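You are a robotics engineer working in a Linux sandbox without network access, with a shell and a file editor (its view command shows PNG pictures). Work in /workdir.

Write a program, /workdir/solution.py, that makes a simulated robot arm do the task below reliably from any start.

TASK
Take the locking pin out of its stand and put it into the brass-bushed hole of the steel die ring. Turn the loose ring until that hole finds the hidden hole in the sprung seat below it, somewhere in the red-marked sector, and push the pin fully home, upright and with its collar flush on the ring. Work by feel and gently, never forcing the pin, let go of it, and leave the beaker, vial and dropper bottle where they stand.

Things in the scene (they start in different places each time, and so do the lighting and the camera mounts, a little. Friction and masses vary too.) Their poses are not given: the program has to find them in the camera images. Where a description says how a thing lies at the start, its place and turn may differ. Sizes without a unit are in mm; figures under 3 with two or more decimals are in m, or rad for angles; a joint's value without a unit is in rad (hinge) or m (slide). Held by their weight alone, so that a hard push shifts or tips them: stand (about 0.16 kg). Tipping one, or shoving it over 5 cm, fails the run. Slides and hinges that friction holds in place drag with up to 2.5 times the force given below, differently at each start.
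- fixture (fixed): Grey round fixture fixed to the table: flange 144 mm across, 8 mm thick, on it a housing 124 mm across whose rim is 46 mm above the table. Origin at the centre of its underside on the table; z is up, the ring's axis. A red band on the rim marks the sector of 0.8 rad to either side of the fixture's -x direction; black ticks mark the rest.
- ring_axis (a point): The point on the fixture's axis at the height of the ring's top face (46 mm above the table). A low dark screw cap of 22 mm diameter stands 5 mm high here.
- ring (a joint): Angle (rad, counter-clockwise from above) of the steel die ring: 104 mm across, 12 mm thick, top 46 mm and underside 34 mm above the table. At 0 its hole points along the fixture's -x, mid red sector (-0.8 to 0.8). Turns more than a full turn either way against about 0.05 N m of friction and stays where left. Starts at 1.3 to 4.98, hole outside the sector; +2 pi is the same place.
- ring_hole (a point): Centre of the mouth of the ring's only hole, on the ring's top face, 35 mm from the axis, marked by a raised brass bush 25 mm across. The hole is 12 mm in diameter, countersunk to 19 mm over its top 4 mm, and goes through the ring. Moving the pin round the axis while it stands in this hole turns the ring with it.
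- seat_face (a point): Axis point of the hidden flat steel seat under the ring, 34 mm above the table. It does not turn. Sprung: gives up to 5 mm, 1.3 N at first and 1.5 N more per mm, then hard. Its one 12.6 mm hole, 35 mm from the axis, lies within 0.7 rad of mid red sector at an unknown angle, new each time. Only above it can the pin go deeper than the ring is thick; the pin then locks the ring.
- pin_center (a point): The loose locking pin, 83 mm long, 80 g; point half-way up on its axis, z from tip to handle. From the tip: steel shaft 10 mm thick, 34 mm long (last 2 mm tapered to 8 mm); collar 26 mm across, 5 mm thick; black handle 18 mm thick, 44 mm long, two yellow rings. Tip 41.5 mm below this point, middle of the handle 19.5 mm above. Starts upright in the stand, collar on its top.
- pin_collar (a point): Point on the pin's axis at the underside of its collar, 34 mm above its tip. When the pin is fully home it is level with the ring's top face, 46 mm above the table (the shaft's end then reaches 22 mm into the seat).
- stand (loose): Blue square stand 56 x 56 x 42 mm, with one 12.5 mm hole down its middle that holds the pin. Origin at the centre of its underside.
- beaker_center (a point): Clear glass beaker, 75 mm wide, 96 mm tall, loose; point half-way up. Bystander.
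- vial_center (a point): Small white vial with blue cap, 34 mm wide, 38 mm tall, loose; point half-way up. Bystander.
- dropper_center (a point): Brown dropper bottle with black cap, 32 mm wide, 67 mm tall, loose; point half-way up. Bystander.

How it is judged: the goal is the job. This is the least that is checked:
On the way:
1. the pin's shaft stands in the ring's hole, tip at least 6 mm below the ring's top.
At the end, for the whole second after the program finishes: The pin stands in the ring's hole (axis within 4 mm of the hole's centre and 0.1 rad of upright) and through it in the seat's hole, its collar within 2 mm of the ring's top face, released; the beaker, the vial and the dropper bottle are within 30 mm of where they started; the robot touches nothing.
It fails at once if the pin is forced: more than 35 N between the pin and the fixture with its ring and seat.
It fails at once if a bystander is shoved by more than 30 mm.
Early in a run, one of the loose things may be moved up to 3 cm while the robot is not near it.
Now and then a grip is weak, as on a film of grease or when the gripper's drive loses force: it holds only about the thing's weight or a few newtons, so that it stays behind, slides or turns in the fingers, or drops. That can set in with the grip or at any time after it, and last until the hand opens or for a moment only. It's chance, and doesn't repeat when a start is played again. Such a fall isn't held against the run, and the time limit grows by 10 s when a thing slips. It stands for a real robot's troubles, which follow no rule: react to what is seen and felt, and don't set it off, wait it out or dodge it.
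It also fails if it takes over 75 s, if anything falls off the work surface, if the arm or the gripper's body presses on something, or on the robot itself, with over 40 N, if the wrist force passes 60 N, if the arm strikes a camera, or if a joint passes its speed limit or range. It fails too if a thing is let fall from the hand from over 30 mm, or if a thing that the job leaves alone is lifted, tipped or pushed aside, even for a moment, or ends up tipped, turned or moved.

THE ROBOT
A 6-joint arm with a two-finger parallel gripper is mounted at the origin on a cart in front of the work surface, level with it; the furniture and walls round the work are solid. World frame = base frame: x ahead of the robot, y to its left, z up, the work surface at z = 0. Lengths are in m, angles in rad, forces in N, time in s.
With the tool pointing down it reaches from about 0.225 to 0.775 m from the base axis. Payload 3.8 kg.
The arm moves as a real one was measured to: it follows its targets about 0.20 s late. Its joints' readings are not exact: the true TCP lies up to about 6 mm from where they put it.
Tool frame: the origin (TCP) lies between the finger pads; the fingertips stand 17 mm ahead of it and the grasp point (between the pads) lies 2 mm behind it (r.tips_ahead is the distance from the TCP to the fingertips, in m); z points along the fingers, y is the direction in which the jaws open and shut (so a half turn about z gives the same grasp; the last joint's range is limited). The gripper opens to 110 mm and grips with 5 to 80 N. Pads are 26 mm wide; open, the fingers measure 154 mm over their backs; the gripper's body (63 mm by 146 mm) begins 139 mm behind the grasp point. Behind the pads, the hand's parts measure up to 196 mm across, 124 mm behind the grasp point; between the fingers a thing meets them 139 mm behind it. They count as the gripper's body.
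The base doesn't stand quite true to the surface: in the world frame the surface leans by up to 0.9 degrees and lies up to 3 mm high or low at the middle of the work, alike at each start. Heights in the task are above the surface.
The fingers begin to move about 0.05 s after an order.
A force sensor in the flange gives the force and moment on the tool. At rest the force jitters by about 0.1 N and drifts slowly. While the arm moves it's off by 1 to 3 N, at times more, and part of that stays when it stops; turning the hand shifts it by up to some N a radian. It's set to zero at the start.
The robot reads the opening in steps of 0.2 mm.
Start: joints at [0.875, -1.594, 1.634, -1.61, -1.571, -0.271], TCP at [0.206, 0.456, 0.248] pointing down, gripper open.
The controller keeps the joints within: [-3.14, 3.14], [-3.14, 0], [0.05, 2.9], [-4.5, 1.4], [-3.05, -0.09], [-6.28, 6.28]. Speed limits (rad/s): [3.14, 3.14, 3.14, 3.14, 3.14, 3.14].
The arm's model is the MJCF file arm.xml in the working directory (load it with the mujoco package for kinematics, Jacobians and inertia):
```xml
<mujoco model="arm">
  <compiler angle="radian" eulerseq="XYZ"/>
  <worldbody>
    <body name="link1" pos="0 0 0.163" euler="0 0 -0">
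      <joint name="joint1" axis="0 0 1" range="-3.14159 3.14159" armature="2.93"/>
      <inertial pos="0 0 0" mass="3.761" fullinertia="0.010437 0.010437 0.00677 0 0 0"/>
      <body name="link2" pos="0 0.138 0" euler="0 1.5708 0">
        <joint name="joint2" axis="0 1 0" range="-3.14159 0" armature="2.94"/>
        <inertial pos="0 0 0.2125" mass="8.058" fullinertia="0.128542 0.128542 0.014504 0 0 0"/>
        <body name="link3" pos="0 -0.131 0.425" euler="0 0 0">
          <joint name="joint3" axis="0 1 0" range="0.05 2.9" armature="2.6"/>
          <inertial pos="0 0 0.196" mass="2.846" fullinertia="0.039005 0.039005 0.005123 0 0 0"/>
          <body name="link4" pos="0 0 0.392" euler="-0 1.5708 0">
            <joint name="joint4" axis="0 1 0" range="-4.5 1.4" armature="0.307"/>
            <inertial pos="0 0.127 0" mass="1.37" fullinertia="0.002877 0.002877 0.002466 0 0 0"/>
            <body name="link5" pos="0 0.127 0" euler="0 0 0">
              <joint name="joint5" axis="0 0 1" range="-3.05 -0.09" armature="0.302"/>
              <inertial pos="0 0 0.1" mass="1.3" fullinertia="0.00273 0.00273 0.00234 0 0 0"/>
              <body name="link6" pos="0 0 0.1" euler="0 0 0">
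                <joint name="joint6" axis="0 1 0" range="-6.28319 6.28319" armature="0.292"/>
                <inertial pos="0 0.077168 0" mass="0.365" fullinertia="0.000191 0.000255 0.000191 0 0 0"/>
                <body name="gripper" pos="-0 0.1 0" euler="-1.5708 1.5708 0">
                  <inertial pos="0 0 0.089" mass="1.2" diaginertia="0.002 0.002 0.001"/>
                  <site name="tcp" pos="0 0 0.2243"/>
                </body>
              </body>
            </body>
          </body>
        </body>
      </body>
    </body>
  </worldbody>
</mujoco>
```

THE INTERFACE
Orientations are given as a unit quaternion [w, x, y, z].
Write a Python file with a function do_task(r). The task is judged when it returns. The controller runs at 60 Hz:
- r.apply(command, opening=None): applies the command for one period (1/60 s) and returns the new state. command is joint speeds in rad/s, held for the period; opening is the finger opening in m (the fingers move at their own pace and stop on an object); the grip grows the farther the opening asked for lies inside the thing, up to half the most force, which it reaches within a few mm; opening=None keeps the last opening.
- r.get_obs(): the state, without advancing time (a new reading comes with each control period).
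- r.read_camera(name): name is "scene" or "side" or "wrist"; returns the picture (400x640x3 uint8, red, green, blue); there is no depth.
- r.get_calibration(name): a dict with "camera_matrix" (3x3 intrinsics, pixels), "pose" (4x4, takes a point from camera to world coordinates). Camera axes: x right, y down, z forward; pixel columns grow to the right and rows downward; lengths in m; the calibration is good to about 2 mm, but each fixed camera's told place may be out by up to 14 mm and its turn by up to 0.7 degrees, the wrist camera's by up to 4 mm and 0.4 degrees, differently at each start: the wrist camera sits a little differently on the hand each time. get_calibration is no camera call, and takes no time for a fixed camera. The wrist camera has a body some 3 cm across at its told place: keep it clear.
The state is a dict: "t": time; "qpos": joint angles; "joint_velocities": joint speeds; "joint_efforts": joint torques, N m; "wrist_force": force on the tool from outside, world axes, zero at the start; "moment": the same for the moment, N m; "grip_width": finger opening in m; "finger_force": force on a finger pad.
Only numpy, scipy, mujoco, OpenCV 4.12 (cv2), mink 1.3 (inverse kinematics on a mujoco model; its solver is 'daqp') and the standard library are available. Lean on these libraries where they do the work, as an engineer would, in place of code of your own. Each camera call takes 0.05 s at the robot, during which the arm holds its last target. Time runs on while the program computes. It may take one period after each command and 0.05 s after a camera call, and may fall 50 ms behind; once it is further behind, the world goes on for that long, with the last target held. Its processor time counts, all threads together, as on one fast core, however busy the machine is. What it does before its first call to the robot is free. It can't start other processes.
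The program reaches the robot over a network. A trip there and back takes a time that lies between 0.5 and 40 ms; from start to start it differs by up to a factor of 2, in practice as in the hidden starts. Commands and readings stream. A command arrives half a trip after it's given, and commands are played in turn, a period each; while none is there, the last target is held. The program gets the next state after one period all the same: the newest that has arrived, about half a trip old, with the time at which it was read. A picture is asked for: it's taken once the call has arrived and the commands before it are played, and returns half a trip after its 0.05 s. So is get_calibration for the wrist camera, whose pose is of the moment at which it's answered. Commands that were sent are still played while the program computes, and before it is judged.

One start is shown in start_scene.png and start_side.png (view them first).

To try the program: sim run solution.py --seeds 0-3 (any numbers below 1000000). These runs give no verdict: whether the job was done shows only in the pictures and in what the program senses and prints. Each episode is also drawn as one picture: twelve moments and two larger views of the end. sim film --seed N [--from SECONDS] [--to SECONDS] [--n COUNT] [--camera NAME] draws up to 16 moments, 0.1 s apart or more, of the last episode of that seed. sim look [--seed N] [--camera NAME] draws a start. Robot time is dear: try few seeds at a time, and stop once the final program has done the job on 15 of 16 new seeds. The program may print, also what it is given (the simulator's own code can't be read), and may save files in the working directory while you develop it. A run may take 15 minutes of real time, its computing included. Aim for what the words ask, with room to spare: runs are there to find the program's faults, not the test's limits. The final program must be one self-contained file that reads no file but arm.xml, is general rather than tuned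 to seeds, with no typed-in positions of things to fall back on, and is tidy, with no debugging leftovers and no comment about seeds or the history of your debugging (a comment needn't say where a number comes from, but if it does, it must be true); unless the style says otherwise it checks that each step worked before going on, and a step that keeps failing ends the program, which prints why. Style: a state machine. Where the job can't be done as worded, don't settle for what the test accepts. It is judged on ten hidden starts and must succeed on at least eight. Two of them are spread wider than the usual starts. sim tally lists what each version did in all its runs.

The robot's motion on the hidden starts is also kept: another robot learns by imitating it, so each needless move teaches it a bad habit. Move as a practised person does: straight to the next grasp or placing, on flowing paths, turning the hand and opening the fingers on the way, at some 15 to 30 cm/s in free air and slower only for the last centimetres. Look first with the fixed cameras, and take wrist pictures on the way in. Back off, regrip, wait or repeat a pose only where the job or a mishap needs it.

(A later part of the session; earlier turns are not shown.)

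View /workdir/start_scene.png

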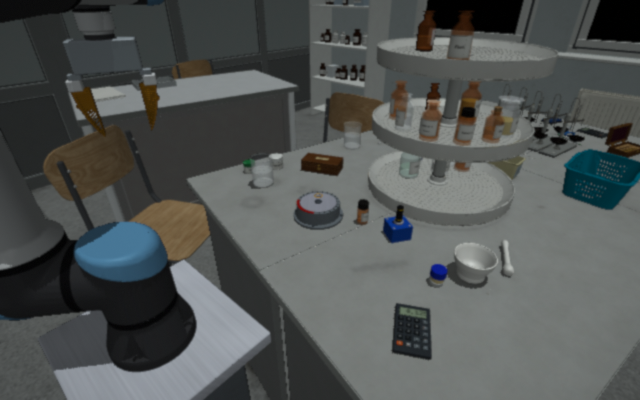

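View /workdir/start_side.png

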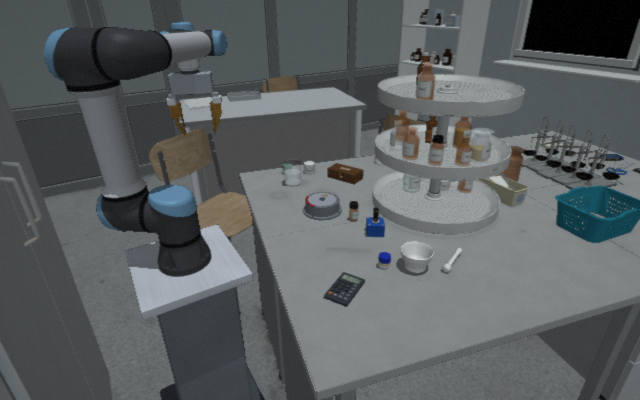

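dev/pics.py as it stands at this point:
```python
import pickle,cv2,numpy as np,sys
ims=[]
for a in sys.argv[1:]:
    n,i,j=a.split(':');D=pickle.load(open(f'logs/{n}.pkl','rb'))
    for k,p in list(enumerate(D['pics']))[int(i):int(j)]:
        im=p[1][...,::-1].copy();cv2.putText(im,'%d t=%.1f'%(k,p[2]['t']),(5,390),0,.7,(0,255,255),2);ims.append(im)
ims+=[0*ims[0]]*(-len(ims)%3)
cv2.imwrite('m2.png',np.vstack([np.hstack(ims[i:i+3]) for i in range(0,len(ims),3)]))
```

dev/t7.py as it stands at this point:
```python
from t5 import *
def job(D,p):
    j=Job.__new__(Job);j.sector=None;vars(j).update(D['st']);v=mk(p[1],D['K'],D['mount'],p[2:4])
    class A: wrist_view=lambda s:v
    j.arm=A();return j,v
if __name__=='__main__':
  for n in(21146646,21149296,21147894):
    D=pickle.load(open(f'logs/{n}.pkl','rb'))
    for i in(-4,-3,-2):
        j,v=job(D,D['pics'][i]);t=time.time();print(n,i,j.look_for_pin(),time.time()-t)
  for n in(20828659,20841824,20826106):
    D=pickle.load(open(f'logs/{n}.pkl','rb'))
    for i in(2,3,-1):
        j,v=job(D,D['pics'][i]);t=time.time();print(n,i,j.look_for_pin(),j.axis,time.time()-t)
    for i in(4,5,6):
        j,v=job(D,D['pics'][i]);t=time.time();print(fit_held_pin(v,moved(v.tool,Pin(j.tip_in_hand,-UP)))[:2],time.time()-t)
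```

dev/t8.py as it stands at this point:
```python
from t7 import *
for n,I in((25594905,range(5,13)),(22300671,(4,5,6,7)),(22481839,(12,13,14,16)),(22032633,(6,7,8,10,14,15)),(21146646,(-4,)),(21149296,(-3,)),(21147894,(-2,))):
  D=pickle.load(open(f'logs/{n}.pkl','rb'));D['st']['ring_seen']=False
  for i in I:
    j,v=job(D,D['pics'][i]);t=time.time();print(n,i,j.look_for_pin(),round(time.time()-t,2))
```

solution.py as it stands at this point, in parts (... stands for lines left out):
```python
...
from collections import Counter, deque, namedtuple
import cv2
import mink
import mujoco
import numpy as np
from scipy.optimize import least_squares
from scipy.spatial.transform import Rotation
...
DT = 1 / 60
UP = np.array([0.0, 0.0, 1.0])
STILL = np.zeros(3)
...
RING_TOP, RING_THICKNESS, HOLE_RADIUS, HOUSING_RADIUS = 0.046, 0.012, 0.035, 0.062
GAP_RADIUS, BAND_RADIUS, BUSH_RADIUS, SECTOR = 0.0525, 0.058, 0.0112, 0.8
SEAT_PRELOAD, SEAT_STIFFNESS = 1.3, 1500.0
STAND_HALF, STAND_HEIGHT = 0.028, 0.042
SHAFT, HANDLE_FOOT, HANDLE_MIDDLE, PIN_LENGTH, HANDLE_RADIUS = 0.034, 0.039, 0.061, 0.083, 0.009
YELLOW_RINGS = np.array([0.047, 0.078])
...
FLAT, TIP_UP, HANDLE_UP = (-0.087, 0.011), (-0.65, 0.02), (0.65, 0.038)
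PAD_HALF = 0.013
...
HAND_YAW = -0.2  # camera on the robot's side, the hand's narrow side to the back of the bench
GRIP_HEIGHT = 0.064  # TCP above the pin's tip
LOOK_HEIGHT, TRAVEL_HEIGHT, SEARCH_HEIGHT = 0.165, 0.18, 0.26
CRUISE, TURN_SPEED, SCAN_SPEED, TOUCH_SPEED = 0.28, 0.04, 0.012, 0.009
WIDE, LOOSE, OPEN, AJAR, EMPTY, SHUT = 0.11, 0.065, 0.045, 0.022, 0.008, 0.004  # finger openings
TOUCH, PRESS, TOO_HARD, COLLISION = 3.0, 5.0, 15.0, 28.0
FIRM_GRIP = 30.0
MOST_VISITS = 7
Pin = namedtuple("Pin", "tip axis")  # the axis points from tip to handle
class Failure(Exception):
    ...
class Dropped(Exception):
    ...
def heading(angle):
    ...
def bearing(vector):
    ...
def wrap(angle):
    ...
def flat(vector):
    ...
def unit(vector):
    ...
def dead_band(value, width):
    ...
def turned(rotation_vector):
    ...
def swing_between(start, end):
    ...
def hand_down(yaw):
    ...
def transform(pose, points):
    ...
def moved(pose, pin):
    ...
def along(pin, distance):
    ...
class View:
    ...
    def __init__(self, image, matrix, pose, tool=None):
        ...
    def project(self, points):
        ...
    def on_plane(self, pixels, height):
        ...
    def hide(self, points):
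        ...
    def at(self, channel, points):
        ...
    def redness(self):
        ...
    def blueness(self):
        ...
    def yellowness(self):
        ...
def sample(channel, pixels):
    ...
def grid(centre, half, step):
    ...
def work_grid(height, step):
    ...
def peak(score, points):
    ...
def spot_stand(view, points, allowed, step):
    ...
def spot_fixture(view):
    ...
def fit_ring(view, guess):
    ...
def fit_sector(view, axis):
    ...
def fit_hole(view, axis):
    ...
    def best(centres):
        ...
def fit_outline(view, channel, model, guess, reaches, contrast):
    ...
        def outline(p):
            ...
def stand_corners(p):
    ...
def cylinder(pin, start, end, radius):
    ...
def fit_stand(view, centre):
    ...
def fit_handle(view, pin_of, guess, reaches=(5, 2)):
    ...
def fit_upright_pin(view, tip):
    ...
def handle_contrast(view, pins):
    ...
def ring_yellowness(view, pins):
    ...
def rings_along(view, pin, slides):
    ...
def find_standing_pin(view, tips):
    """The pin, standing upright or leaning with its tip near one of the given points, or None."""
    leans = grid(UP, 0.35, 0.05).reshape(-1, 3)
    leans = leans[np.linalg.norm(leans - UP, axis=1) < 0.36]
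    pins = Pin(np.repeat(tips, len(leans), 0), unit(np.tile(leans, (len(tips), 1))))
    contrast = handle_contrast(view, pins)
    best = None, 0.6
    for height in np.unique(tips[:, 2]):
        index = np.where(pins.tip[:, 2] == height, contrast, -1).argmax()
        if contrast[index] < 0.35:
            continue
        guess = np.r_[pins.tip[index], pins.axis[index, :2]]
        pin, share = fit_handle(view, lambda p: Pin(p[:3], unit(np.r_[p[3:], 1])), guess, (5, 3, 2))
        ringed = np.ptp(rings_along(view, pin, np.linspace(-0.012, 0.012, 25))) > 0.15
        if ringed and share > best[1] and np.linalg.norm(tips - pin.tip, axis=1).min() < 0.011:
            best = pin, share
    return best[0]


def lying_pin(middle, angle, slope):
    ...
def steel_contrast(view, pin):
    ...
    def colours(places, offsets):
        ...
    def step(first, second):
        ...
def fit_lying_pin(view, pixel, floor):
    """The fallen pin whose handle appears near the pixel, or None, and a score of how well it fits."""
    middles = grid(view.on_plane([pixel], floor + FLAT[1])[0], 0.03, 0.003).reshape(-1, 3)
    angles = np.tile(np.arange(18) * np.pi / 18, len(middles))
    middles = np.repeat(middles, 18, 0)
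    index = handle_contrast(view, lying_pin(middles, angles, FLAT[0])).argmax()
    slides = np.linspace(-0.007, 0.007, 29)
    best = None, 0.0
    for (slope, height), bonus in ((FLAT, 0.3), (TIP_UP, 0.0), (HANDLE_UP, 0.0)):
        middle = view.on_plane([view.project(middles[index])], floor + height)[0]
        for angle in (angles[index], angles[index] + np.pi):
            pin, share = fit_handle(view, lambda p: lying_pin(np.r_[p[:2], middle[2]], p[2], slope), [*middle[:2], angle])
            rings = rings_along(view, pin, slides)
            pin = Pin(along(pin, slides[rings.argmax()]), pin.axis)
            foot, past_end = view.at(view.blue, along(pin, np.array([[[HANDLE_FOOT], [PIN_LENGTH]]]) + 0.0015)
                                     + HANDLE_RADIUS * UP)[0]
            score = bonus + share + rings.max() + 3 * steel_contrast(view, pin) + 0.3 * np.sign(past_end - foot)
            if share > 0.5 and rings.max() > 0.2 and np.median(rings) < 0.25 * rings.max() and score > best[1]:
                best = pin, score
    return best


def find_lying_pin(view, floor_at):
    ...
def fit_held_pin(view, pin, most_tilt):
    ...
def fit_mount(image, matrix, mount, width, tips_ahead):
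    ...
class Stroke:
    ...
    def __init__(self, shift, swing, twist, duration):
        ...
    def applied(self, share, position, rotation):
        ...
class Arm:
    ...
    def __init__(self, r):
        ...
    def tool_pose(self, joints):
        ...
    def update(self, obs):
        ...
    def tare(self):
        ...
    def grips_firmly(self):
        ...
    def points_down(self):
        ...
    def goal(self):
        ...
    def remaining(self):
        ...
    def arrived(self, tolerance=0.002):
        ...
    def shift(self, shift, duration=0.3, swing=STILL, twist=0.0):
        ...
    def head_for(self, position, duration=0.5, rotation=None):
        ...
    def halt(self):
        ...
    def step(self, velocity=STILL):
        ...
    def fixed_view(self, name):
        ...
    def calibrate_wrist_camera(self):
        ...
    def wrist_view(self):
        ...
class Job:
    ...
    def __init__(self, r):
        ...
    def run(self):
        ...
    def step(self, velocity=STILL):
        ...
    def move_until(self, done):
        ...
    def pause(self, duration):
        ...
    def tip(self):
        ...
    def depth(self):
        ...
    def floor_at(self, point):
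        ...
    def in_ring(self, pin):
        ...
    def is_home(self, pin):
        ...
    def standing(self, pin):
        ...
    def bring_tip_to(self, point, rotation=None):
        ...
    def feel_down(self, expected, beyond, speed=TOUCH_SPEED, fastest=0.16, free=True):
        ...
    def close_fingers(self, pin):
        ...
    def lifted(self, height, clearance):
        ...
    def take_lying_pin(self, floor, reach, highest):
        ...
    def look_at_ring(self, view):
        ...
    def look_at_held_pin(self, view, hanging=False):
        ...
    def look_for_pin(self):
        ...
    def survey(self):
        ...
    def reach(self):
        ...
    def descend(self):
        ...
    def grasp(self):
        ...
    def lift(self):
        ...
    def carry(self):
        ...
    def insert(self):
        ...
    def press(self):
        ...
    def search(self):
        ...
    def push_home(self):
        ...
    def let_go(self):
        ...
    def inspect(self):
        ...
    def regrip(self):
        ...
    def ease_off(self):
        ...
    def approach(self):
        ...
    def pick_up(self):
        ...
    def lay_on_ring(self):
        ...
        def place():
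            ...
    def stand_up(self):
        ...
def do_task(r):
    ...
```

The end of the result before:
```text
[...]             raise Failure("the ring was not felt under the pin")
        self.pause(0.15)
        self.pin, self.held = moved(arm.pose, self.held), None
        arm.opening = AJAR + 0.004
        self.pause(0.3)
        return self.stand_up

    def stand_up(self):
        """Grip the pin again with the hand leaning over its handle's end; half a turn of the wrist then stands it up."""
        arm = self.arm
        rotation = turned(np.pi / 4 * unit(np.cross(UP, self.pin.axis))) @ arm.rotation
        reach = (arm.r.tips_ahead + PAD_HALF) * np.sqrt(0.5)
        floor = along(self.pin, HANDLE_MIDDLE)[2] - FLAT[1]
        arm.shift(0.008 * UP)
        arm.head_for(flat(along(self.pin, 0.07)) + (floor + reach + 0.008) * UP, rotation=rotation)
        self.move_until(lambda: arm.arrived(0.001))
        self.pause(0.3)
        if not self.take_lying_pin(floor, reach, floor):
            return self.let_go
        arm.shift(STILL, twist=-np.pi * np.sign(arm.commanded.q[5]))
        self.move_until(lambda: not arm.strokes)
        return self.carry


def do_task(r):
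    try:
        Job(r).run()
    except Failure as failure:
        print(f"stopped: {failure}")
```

```bash
cd /workdir/dev; wc -l ../solution.py; grep -o "def [a-z_]*" ../solution.py | sort | uniq -d; python pl.py 25896064:17:38 25896064:41:71; python pics.py 25896064:5:17; cd ..; sim film --seed 120 --from 15 --to 32 --n 16 --camera wrist
```

View /workdir/dev/m2.png

View /workdir/dev/m.png

View /workdir/pics/part_3_120.png

```text
1143 ../solution.py
def __init__
def step
picture: /workdir/pics/part_3_120.png
```

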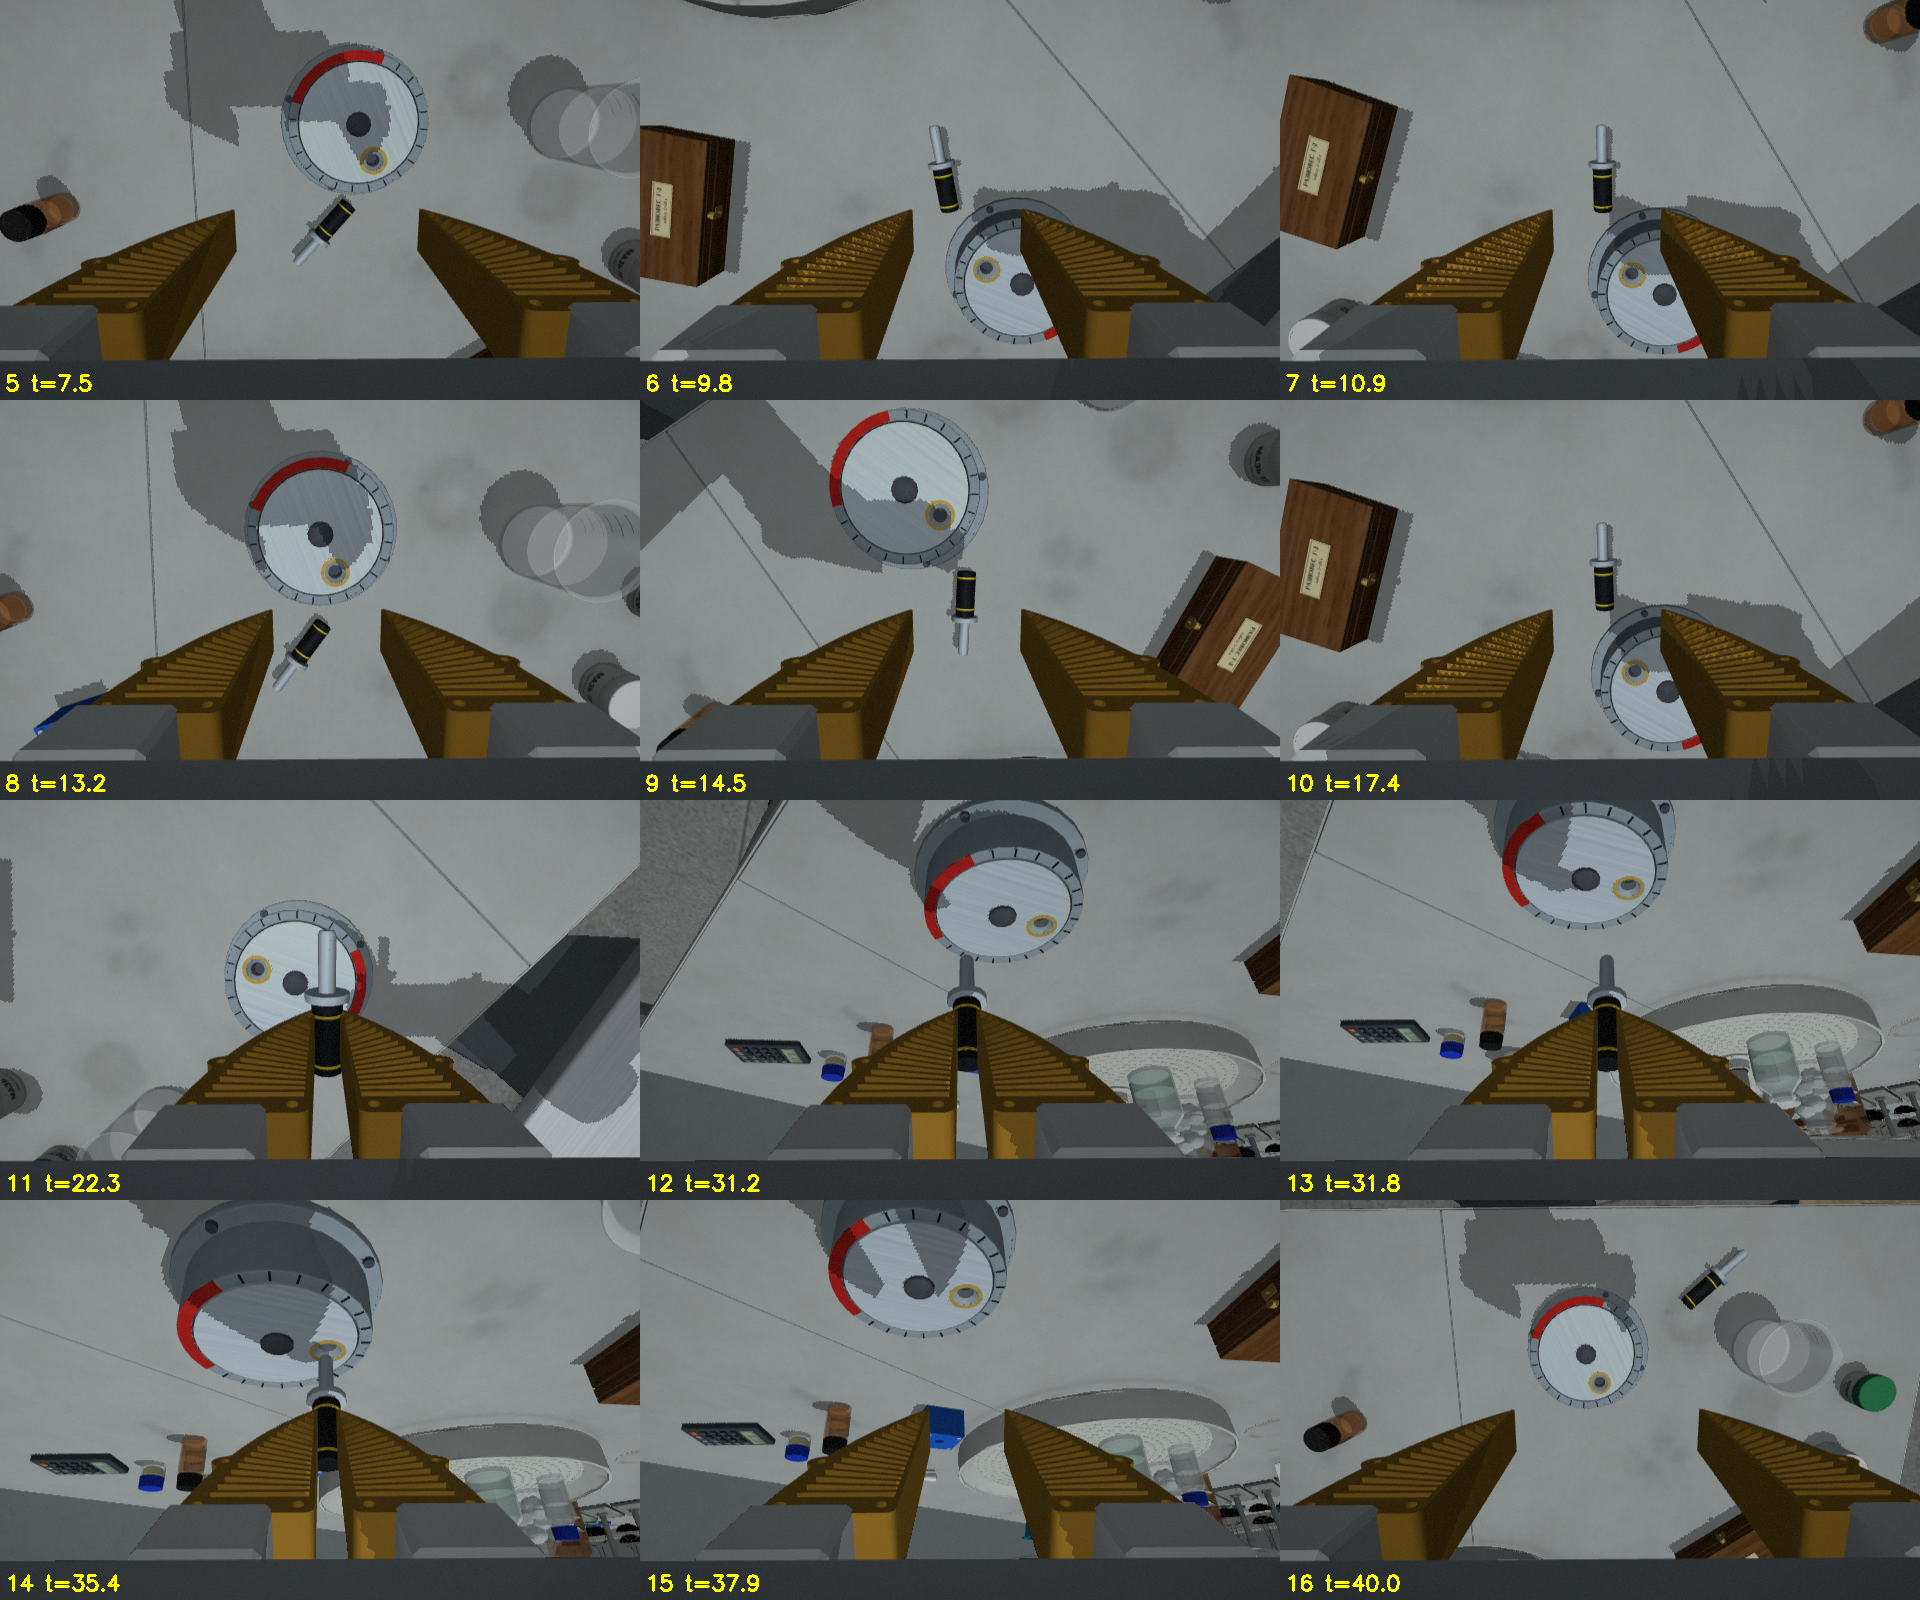

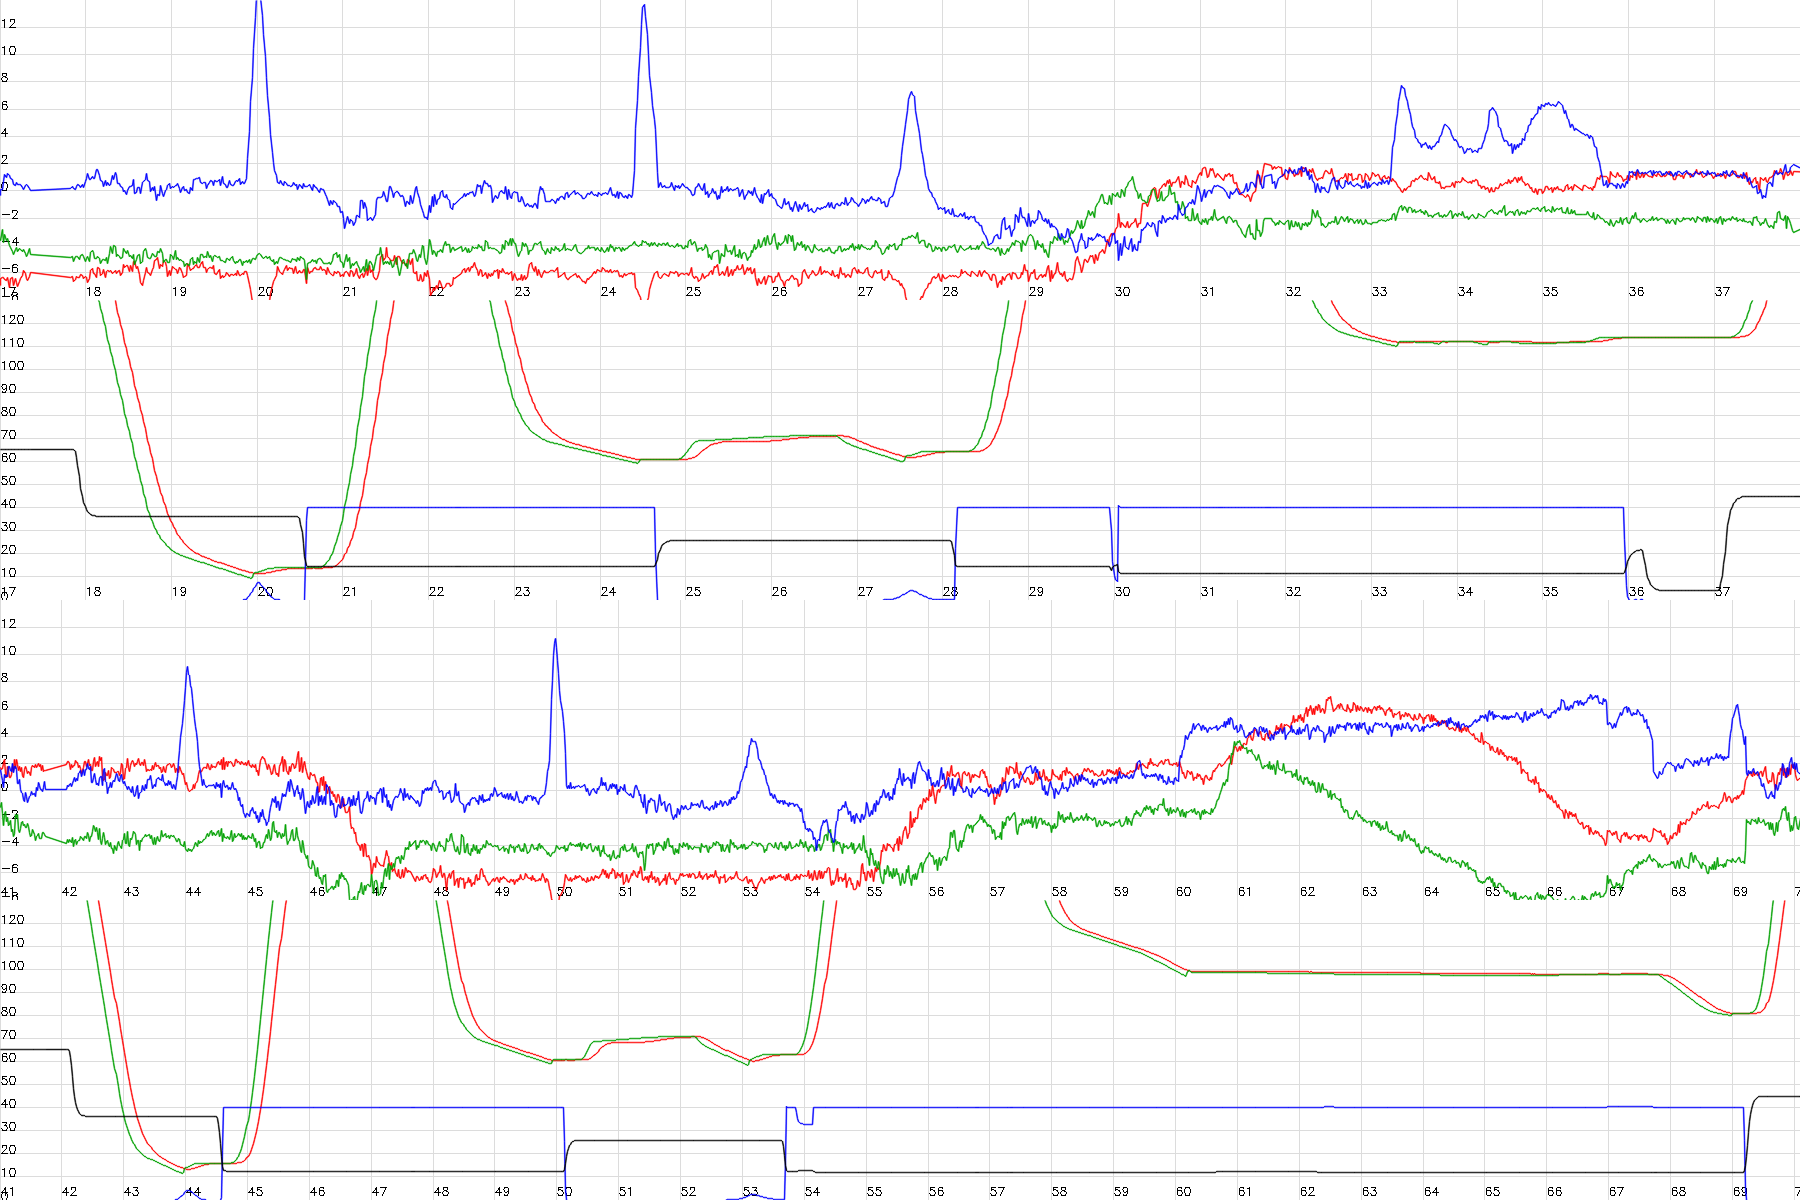

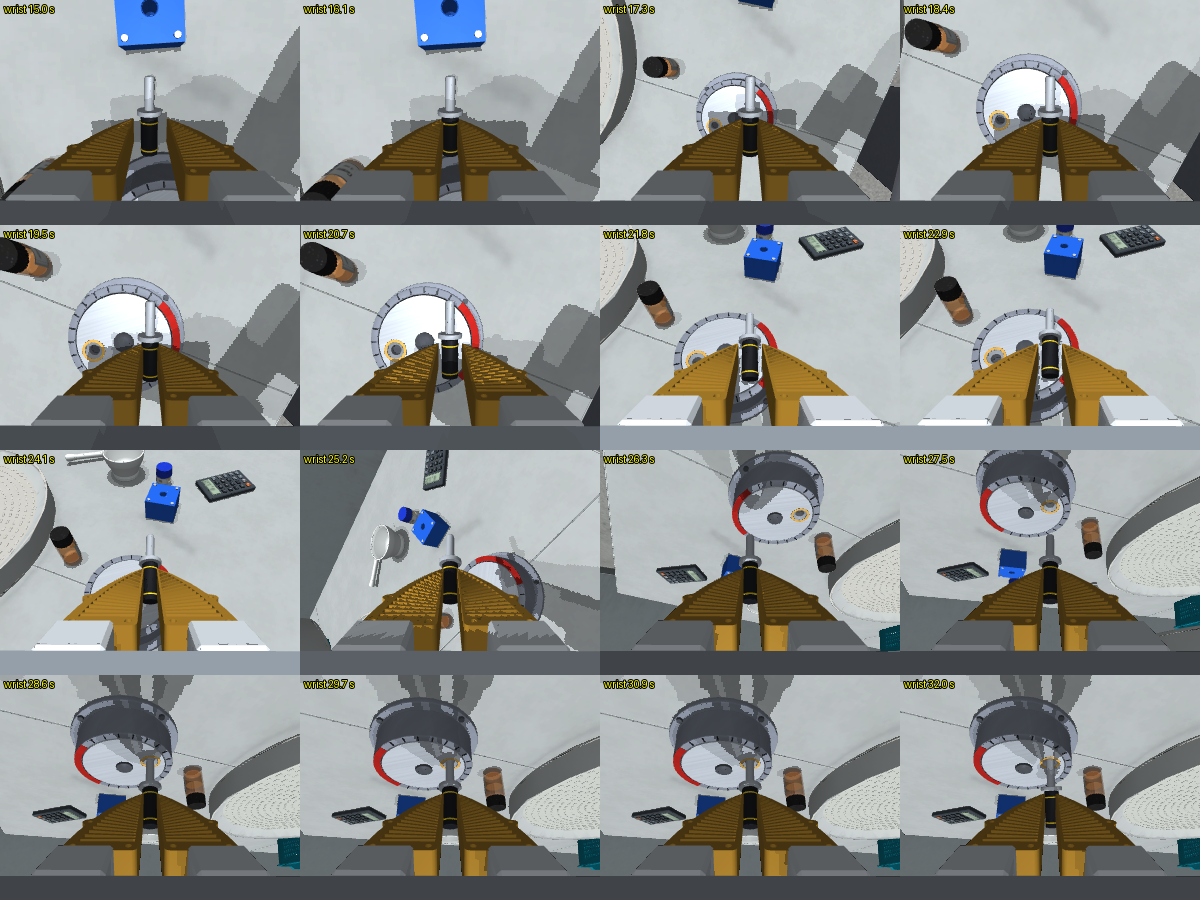

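```bash
cd /workdir; sim film --seed 120 --from 50 --to 62 --n 16 --camera wrist; cd dev; cat > t8.py <<'E'
from t7 import *
import solution as S
src=open('../solution.py').read().replace("            if share > 0.5 and rings","            print('      ',slope,share,rings.max().round(2),np.median(rings).round(2),steel_contrast(view,pin).round(2),foot,past_end,score.round(2),pin.axis) if share>.5 else 0\n            if share > 0.5 and rings").replace("        if ringed and","        print('   st',contrast[index],share,pin,rings_along(view,pin,np.linspace(-.012,.012,13)).round(2))\n        if ringed and")
exec(src,vars(S))
D=pickle.load(open('logs/25896064.pkl','rb'))
for i in (6,7,8,9,10):
    j,v=job(D,D['pics'][i]);print(i,S.Job.look_for_pin(j))
E
python t8.py
```

View /workdir/pics/part_4_120.png

```text
picture: /workdir/pics/part_4_120.png
   st 0.5289942 0.63 Pin(tip=array([0.4814, 0.102 , 0.0465]), axis=array([ 0.1021, -0.0739,  0.992 ])) [0. 0. 0. 0. 0. 0. 0. 0. 0. 0. 0. 0. 0.]
   st 0.38765192 1.0 Pin(tip=array([0.4895, 0.0948, 0.0486]), axis=array([0.012 , 0.0049, 0.9999])) [0. 0. 0. 0. 0. 0. 0. 0. 0. 0. 0. 0. 0.]
       -0.087 0.72 0.4 0.32 0.42 13.759766 45.4375 2.97 [-0.3369  0.9376 -0.0867]
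       -0.087 0.67 0.34 0.29 0.51 12.5390625 18.483398 3.15 [ 0.4378 -0.8949 -0.0867]
       0.65 0.51 0.41 0.29 0.44 26.828125 11.078125 1.94 [ 0.0674 -0.8357  0.545 ]
       -0.087 0.77 0.66 0.0 0.25 153.58594 142.125 2.18 [-0.6998  0.7091 -0.0867]
       -0.087 0.79 0.4 0.0 0.13 151.22461 68.78125 1.59 [ 0.7118 -0.6971 -0.0867]
       -0.65 0.84 0.0 0.0 0.11 35.32617 32.60742 0.87 [-0.5652  0.6193 -0.545 ]
       -0.65 0.7 0.69 0.0 0.07 150.89648 32.6875 1.31 [ 0.6143 -0.5706 -0.545 ]
       -0.65 0.55 0.42 0.4 0.37 11.140625 33.210938 2.38 [ 0.3459  0.7637 -0.545 ]
6 Pin(tip=array([0.5778, 0.0432, 0.017 ]), axis=array([-0.6998,  0.7091, -0.0867]))
   st 0.4455007 1.0 Pin(tip=array([0.4922, 0.1004, 0.0474]), axis=array([ 0.0458, -0.0101,  0.9989])) [0. 0. 0. 0. 0. 0. 0. 0. 0. 0. 0. 0. 0.]
   st 0.4201336 1.0 Pin(tip=array([0.4622, 0.118 , 0.0414]), axis=array([ 0.3553, -0.1812,  0.917 ])) [0.43 0.44 0.46 0.46 0.47 0.48 0.49 0.49 0.49 0.49 0.49 0.48 0.45]
       -0.087 0.76 0.63 0.0 0.29 136.77344 149.06445 2.86 [-0.7056  0.7033 -0.0867]
       -0.087 0.78 0.44 0.0 0.1 150.03125 94.4375 1.52 [ 0.706  -0.7029 -0.0867]
       -0.65 0.81 0.0 0.0 0.27 116.197266 35.179688 1.33 [-0.5867  0.599  -0.545 ]
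       -0.65 0.67 0.7 0.0 0.16 151.91992 31.546875 1.55 [ 0.6038 -0.5818 -0.545 ]
       -0.087 0.6 0.39 0.31 0.32 18.78125 11.140625 1.96 [-0.3934  0.9153 -0.0867]
       -0.087 0.57 0.39 0.33 0.42 16.070312 148.76562 2.81 [ 0.4323 -0.8975 -0.0867]
       -0.65 0.66 0.35 0.3 0.36 16.023438 14.863281 1.8 [ 0.54   -0.6414 -0.545 ]
       0.65 0.82 0.41 0.34 0.26 14.845703 18.640625 2.32 [-0.5678  0.6169  0.545 ]
       -0.087 0.51 0.36 0.31 0.38 13.503906 19.375 2.61 [-0.3011  0.9496 -0.0867]
       -0.65 0.59 0.36 0.34 0.45 8.0 13.347656 2.6 [-0.0832  0.8343 -0.545 ]
       0.65 0.65 0.4 0.32 0.4 11.4140625 17.978516 2.53 [ 0.0572 -0.8365  0.545 ]
       -0.087 0.57 0.37 0.33 0.07 17.472656 13.537109 1.15 [-0.3499  0.9328 -0.0867]
       -0.087 0.59 0.37 0.31 0.45 16.226562 11.943359 2.33 [ 0.3895 -0.917  -0.0867]
       -0.65 0.64 0.41 0.32 0.19 17.15625 12.1015625 1.32 [-0.0868  0.8339 -0.545 ]
       -0.65 0.59 0.36 0.29 0.38 16.123047 16.076172 1.79 [ 0.5101 -0.6654 -0.545 ]
       0.65 0.8 0.41 0.33 0.23 15.291992 21.863281 2.19 [-0.5595  0.6244  0.545 ]
       0.65 0.78 0.39 0.34 0.51 13.75 14.0 3.01 [ 0.055  -0.8366  0.545 ]
7 Pin(tip=array([0.5783, 0.0439, 0.0163]), axis=array([-0.7056,  0.7033, -0.0867]))
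   st 0.5460544 1.0 Pin(tip=array([0.4463, 0.1227, 0.0492]), axis=array([ 0.0585, -0.0186,  0.9981])) [0. 0. 0. 0. 0. 0. 0. 0. 0. 0. 0. 0. 0.]
   st 0.4745125 0.71 Pin(tip=array([0.4763, 0.1219, 0.0522]), axis=array([-0.303 , -0.0088,  0.9529])) [0. 0. 0. 0. 0. 0. 0. 0. 0. 0. 0. 0. 0.]
       -0.087 0.93 0.62 0.0 0.17 82.71875 24.84375 2.06 [-0.7056  0.7033 -0.0867]
       -0.087 0.93 0.71 0.0 0.11 17.117188 37.945312 2.56 [ 0.7222 -0.6862 -0.0867]
       -0.65 0.72 0.55 0.0 0.18 179.1875 41.109375 1.53 [-0.5475  0.635  -0.545 ]
       -0.65 0.73 0.0 0.0 0.05 48.44922 45.4209 0.57 [ 0.6528 -0.5261 -0.545 ]
       0.65 0.69 0.0 0.0 0.12 38.375 44.941406 1.35 [-0.6416  0.5397  0.545 ]
       0.65 0.57 0.12 0.0 0.06 41.152344 169.7998 1.17 [ 0.5612 -0.6229  0.545 ]
8 Pin(tip=array([0.486 , 0.1326, 0.0135]), axis=array([ 0.7222, -0.6862, -0.0867]))
   st 0.5395458 0.65 Pin(tip=array([ 0.466 ,  0.1099, -0.0352]), axis=array([-0.0653,  0.1365,  0.9885])) [0.06 0.04 0.02 0.01 0.01 0.   0.   0.   0.   0.   0.   0.   0.  ]
   st 0.55556166 1.0 Pin(tip=array([0.4614, 0.1203, 0.0484]), axis=array([0.0772, 0.0584, 0.9953])) [0.48 0.48 0.48 0.48 0.48 0.48 0.48 0.48 0.49 0.49 0.49 0.49 0.49]
       -0.087 0.94 0.53 0.0 0.23 97.62793 25.166016 2.16 [-0.7034  0.7055 -0.0867]
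       -0.087 0.83 0.68 0.0 0.08 56.691406 40.22461 1.76 [ 0.7066 -0.7023 -0.0867]
       -0.65 0.78 0.67 0.0 0.07 183.625 44.328125 1.37 [-0.5784  0.607  -0.545 ]
       -0.65 0.86 0.0 0.0 0.09 38.296875 51.597656 1.42 [ 0.6015 -0.5841 -0.545 ]
       0.65 0.7 0.0 0.0 0.27 87.09082 38.91211 1.2 [-0.5892  0.5966  0.545 ]
       0.65 0.58 0.56 0.0 0.08 41.496094 160.8418 1.68 [ 0.5627 -0.6215  0.545 ]
       0.65 0.55 0.36 0.31 0.5 23.5 17.273438 2.1 [-0.0239 -0.8381  0.545 ]
       -0.087 0.58 0.38 0.32 0.44 12.800781 149.16113 2.87 [-0.327   0.941  -0.0867]
       -0.087 0.56 0.41 0.33 0.31 14.5390625 15.314453 2.5 [ 0.4382 -0.8947 -0.0867]
9 Pin(tip=array([0.5764, 0.0446, 0.0147]), axis=array([-0.7034,  0.7055, -0.0867]))
   st 0.44495997 0.56 Pin(tip=array([0.4912, 0.0991, 0.045 ]), axis=array([0.0428, 0.0178, 0.9989])) [0. 0. 0. 0. 0. 0. 0. 0. 0. 0. 0. 0. 0.]
   st 0.42099085 1.0 Pin(tip=array([0.4632, 0.1177, 0.0418]), axis=array([ 0.3438, -0.1773,  0.9221])) [0.4  0.41 0.42 0.43 0.43 0.44 0.45 0.46 0.47 0.48 0.48 0.49 0.5 ]
       -0.087 0.52 0.37 0.31 0.04 147.46875 14.411133 1.02 [-0.3552  0.9308 -0.0867]
       -0.087 0.56 0.36 0.31 0.46 12.6953125 148.29102 2.89 [ 0.3984 -0.9131 -0.0867]
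       -0.65 0.59 0.38 0.3 0.23 21.3125 17.664062 1.35 [-0.082   0.8344 -0.545 ]
       -0.65 0.56 0.37 0.27 0.41 14.609375 11.0 1.87 [ 0.5081 -0.6669 -0.545 ]
       0.65 0.79 0.4 0.3 0.18 12.830078 14.150391 2.03 [-0.5494  0.6334  0.545 ]
       0.65 0.76 0.38 0.3 0.35 14.870117 15.3359375 2.48 [ 0.0522 -0.8368  0.545 ]
       -0.087 0.77 0.64 0.0 0.23 151.71875 143.70312 2.12 [-0.7016  0.7073 -0.0867]
       -0.087 0.79 0.34 0.0 0.09 150.65625 101.16211 1.4 [ 0.702  -0.7069 -0.0867]
       -0.65 0.82 0.0 0.0 0.34 115.02734 36.07715 1.54 [-0.5959  0.5898 -0.545 ]
       -0.65 0.68 0.7 0.0 0.09 151.15625 34.371094 1.35 [ 0.5842 -0.6015 -0.545 ]
       -0.65 0.59 0.38 0.31 0.32 9.65625 20.6875 2.22 [-0.0816  0.8345 -0.545 ]
       0.65 0.56 0.38 0.19 0.42 16.905273 148.74121 2.52 [-0.552   0.6311  0.545 ]
       0.65 0.67 0.42 0.29 0.21 15.605469 15.845703 2.01 [ 0.0383 -0.8376  0.545 ]
       -0.65 0.58 0.37 0.31 0.47 11.9375 22.708008 2.65 [-0.0967  0.8328 -0.545 ]
       0.65 0.85 0.42 0.31 0.51 12.125 14.053711 3.11 [-0.5707  0.6142  0.545 ]
       0.65 0.66 0.36 0.3 0.42 14.576172 14.597656 2.58 [ 0.0639 -0.836   0.545 ]
10 Pin(tip=array([0.5783, 0.0435, 0.0163]), axis=array([-0.7016,  0.7073, -0.0867]))
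```

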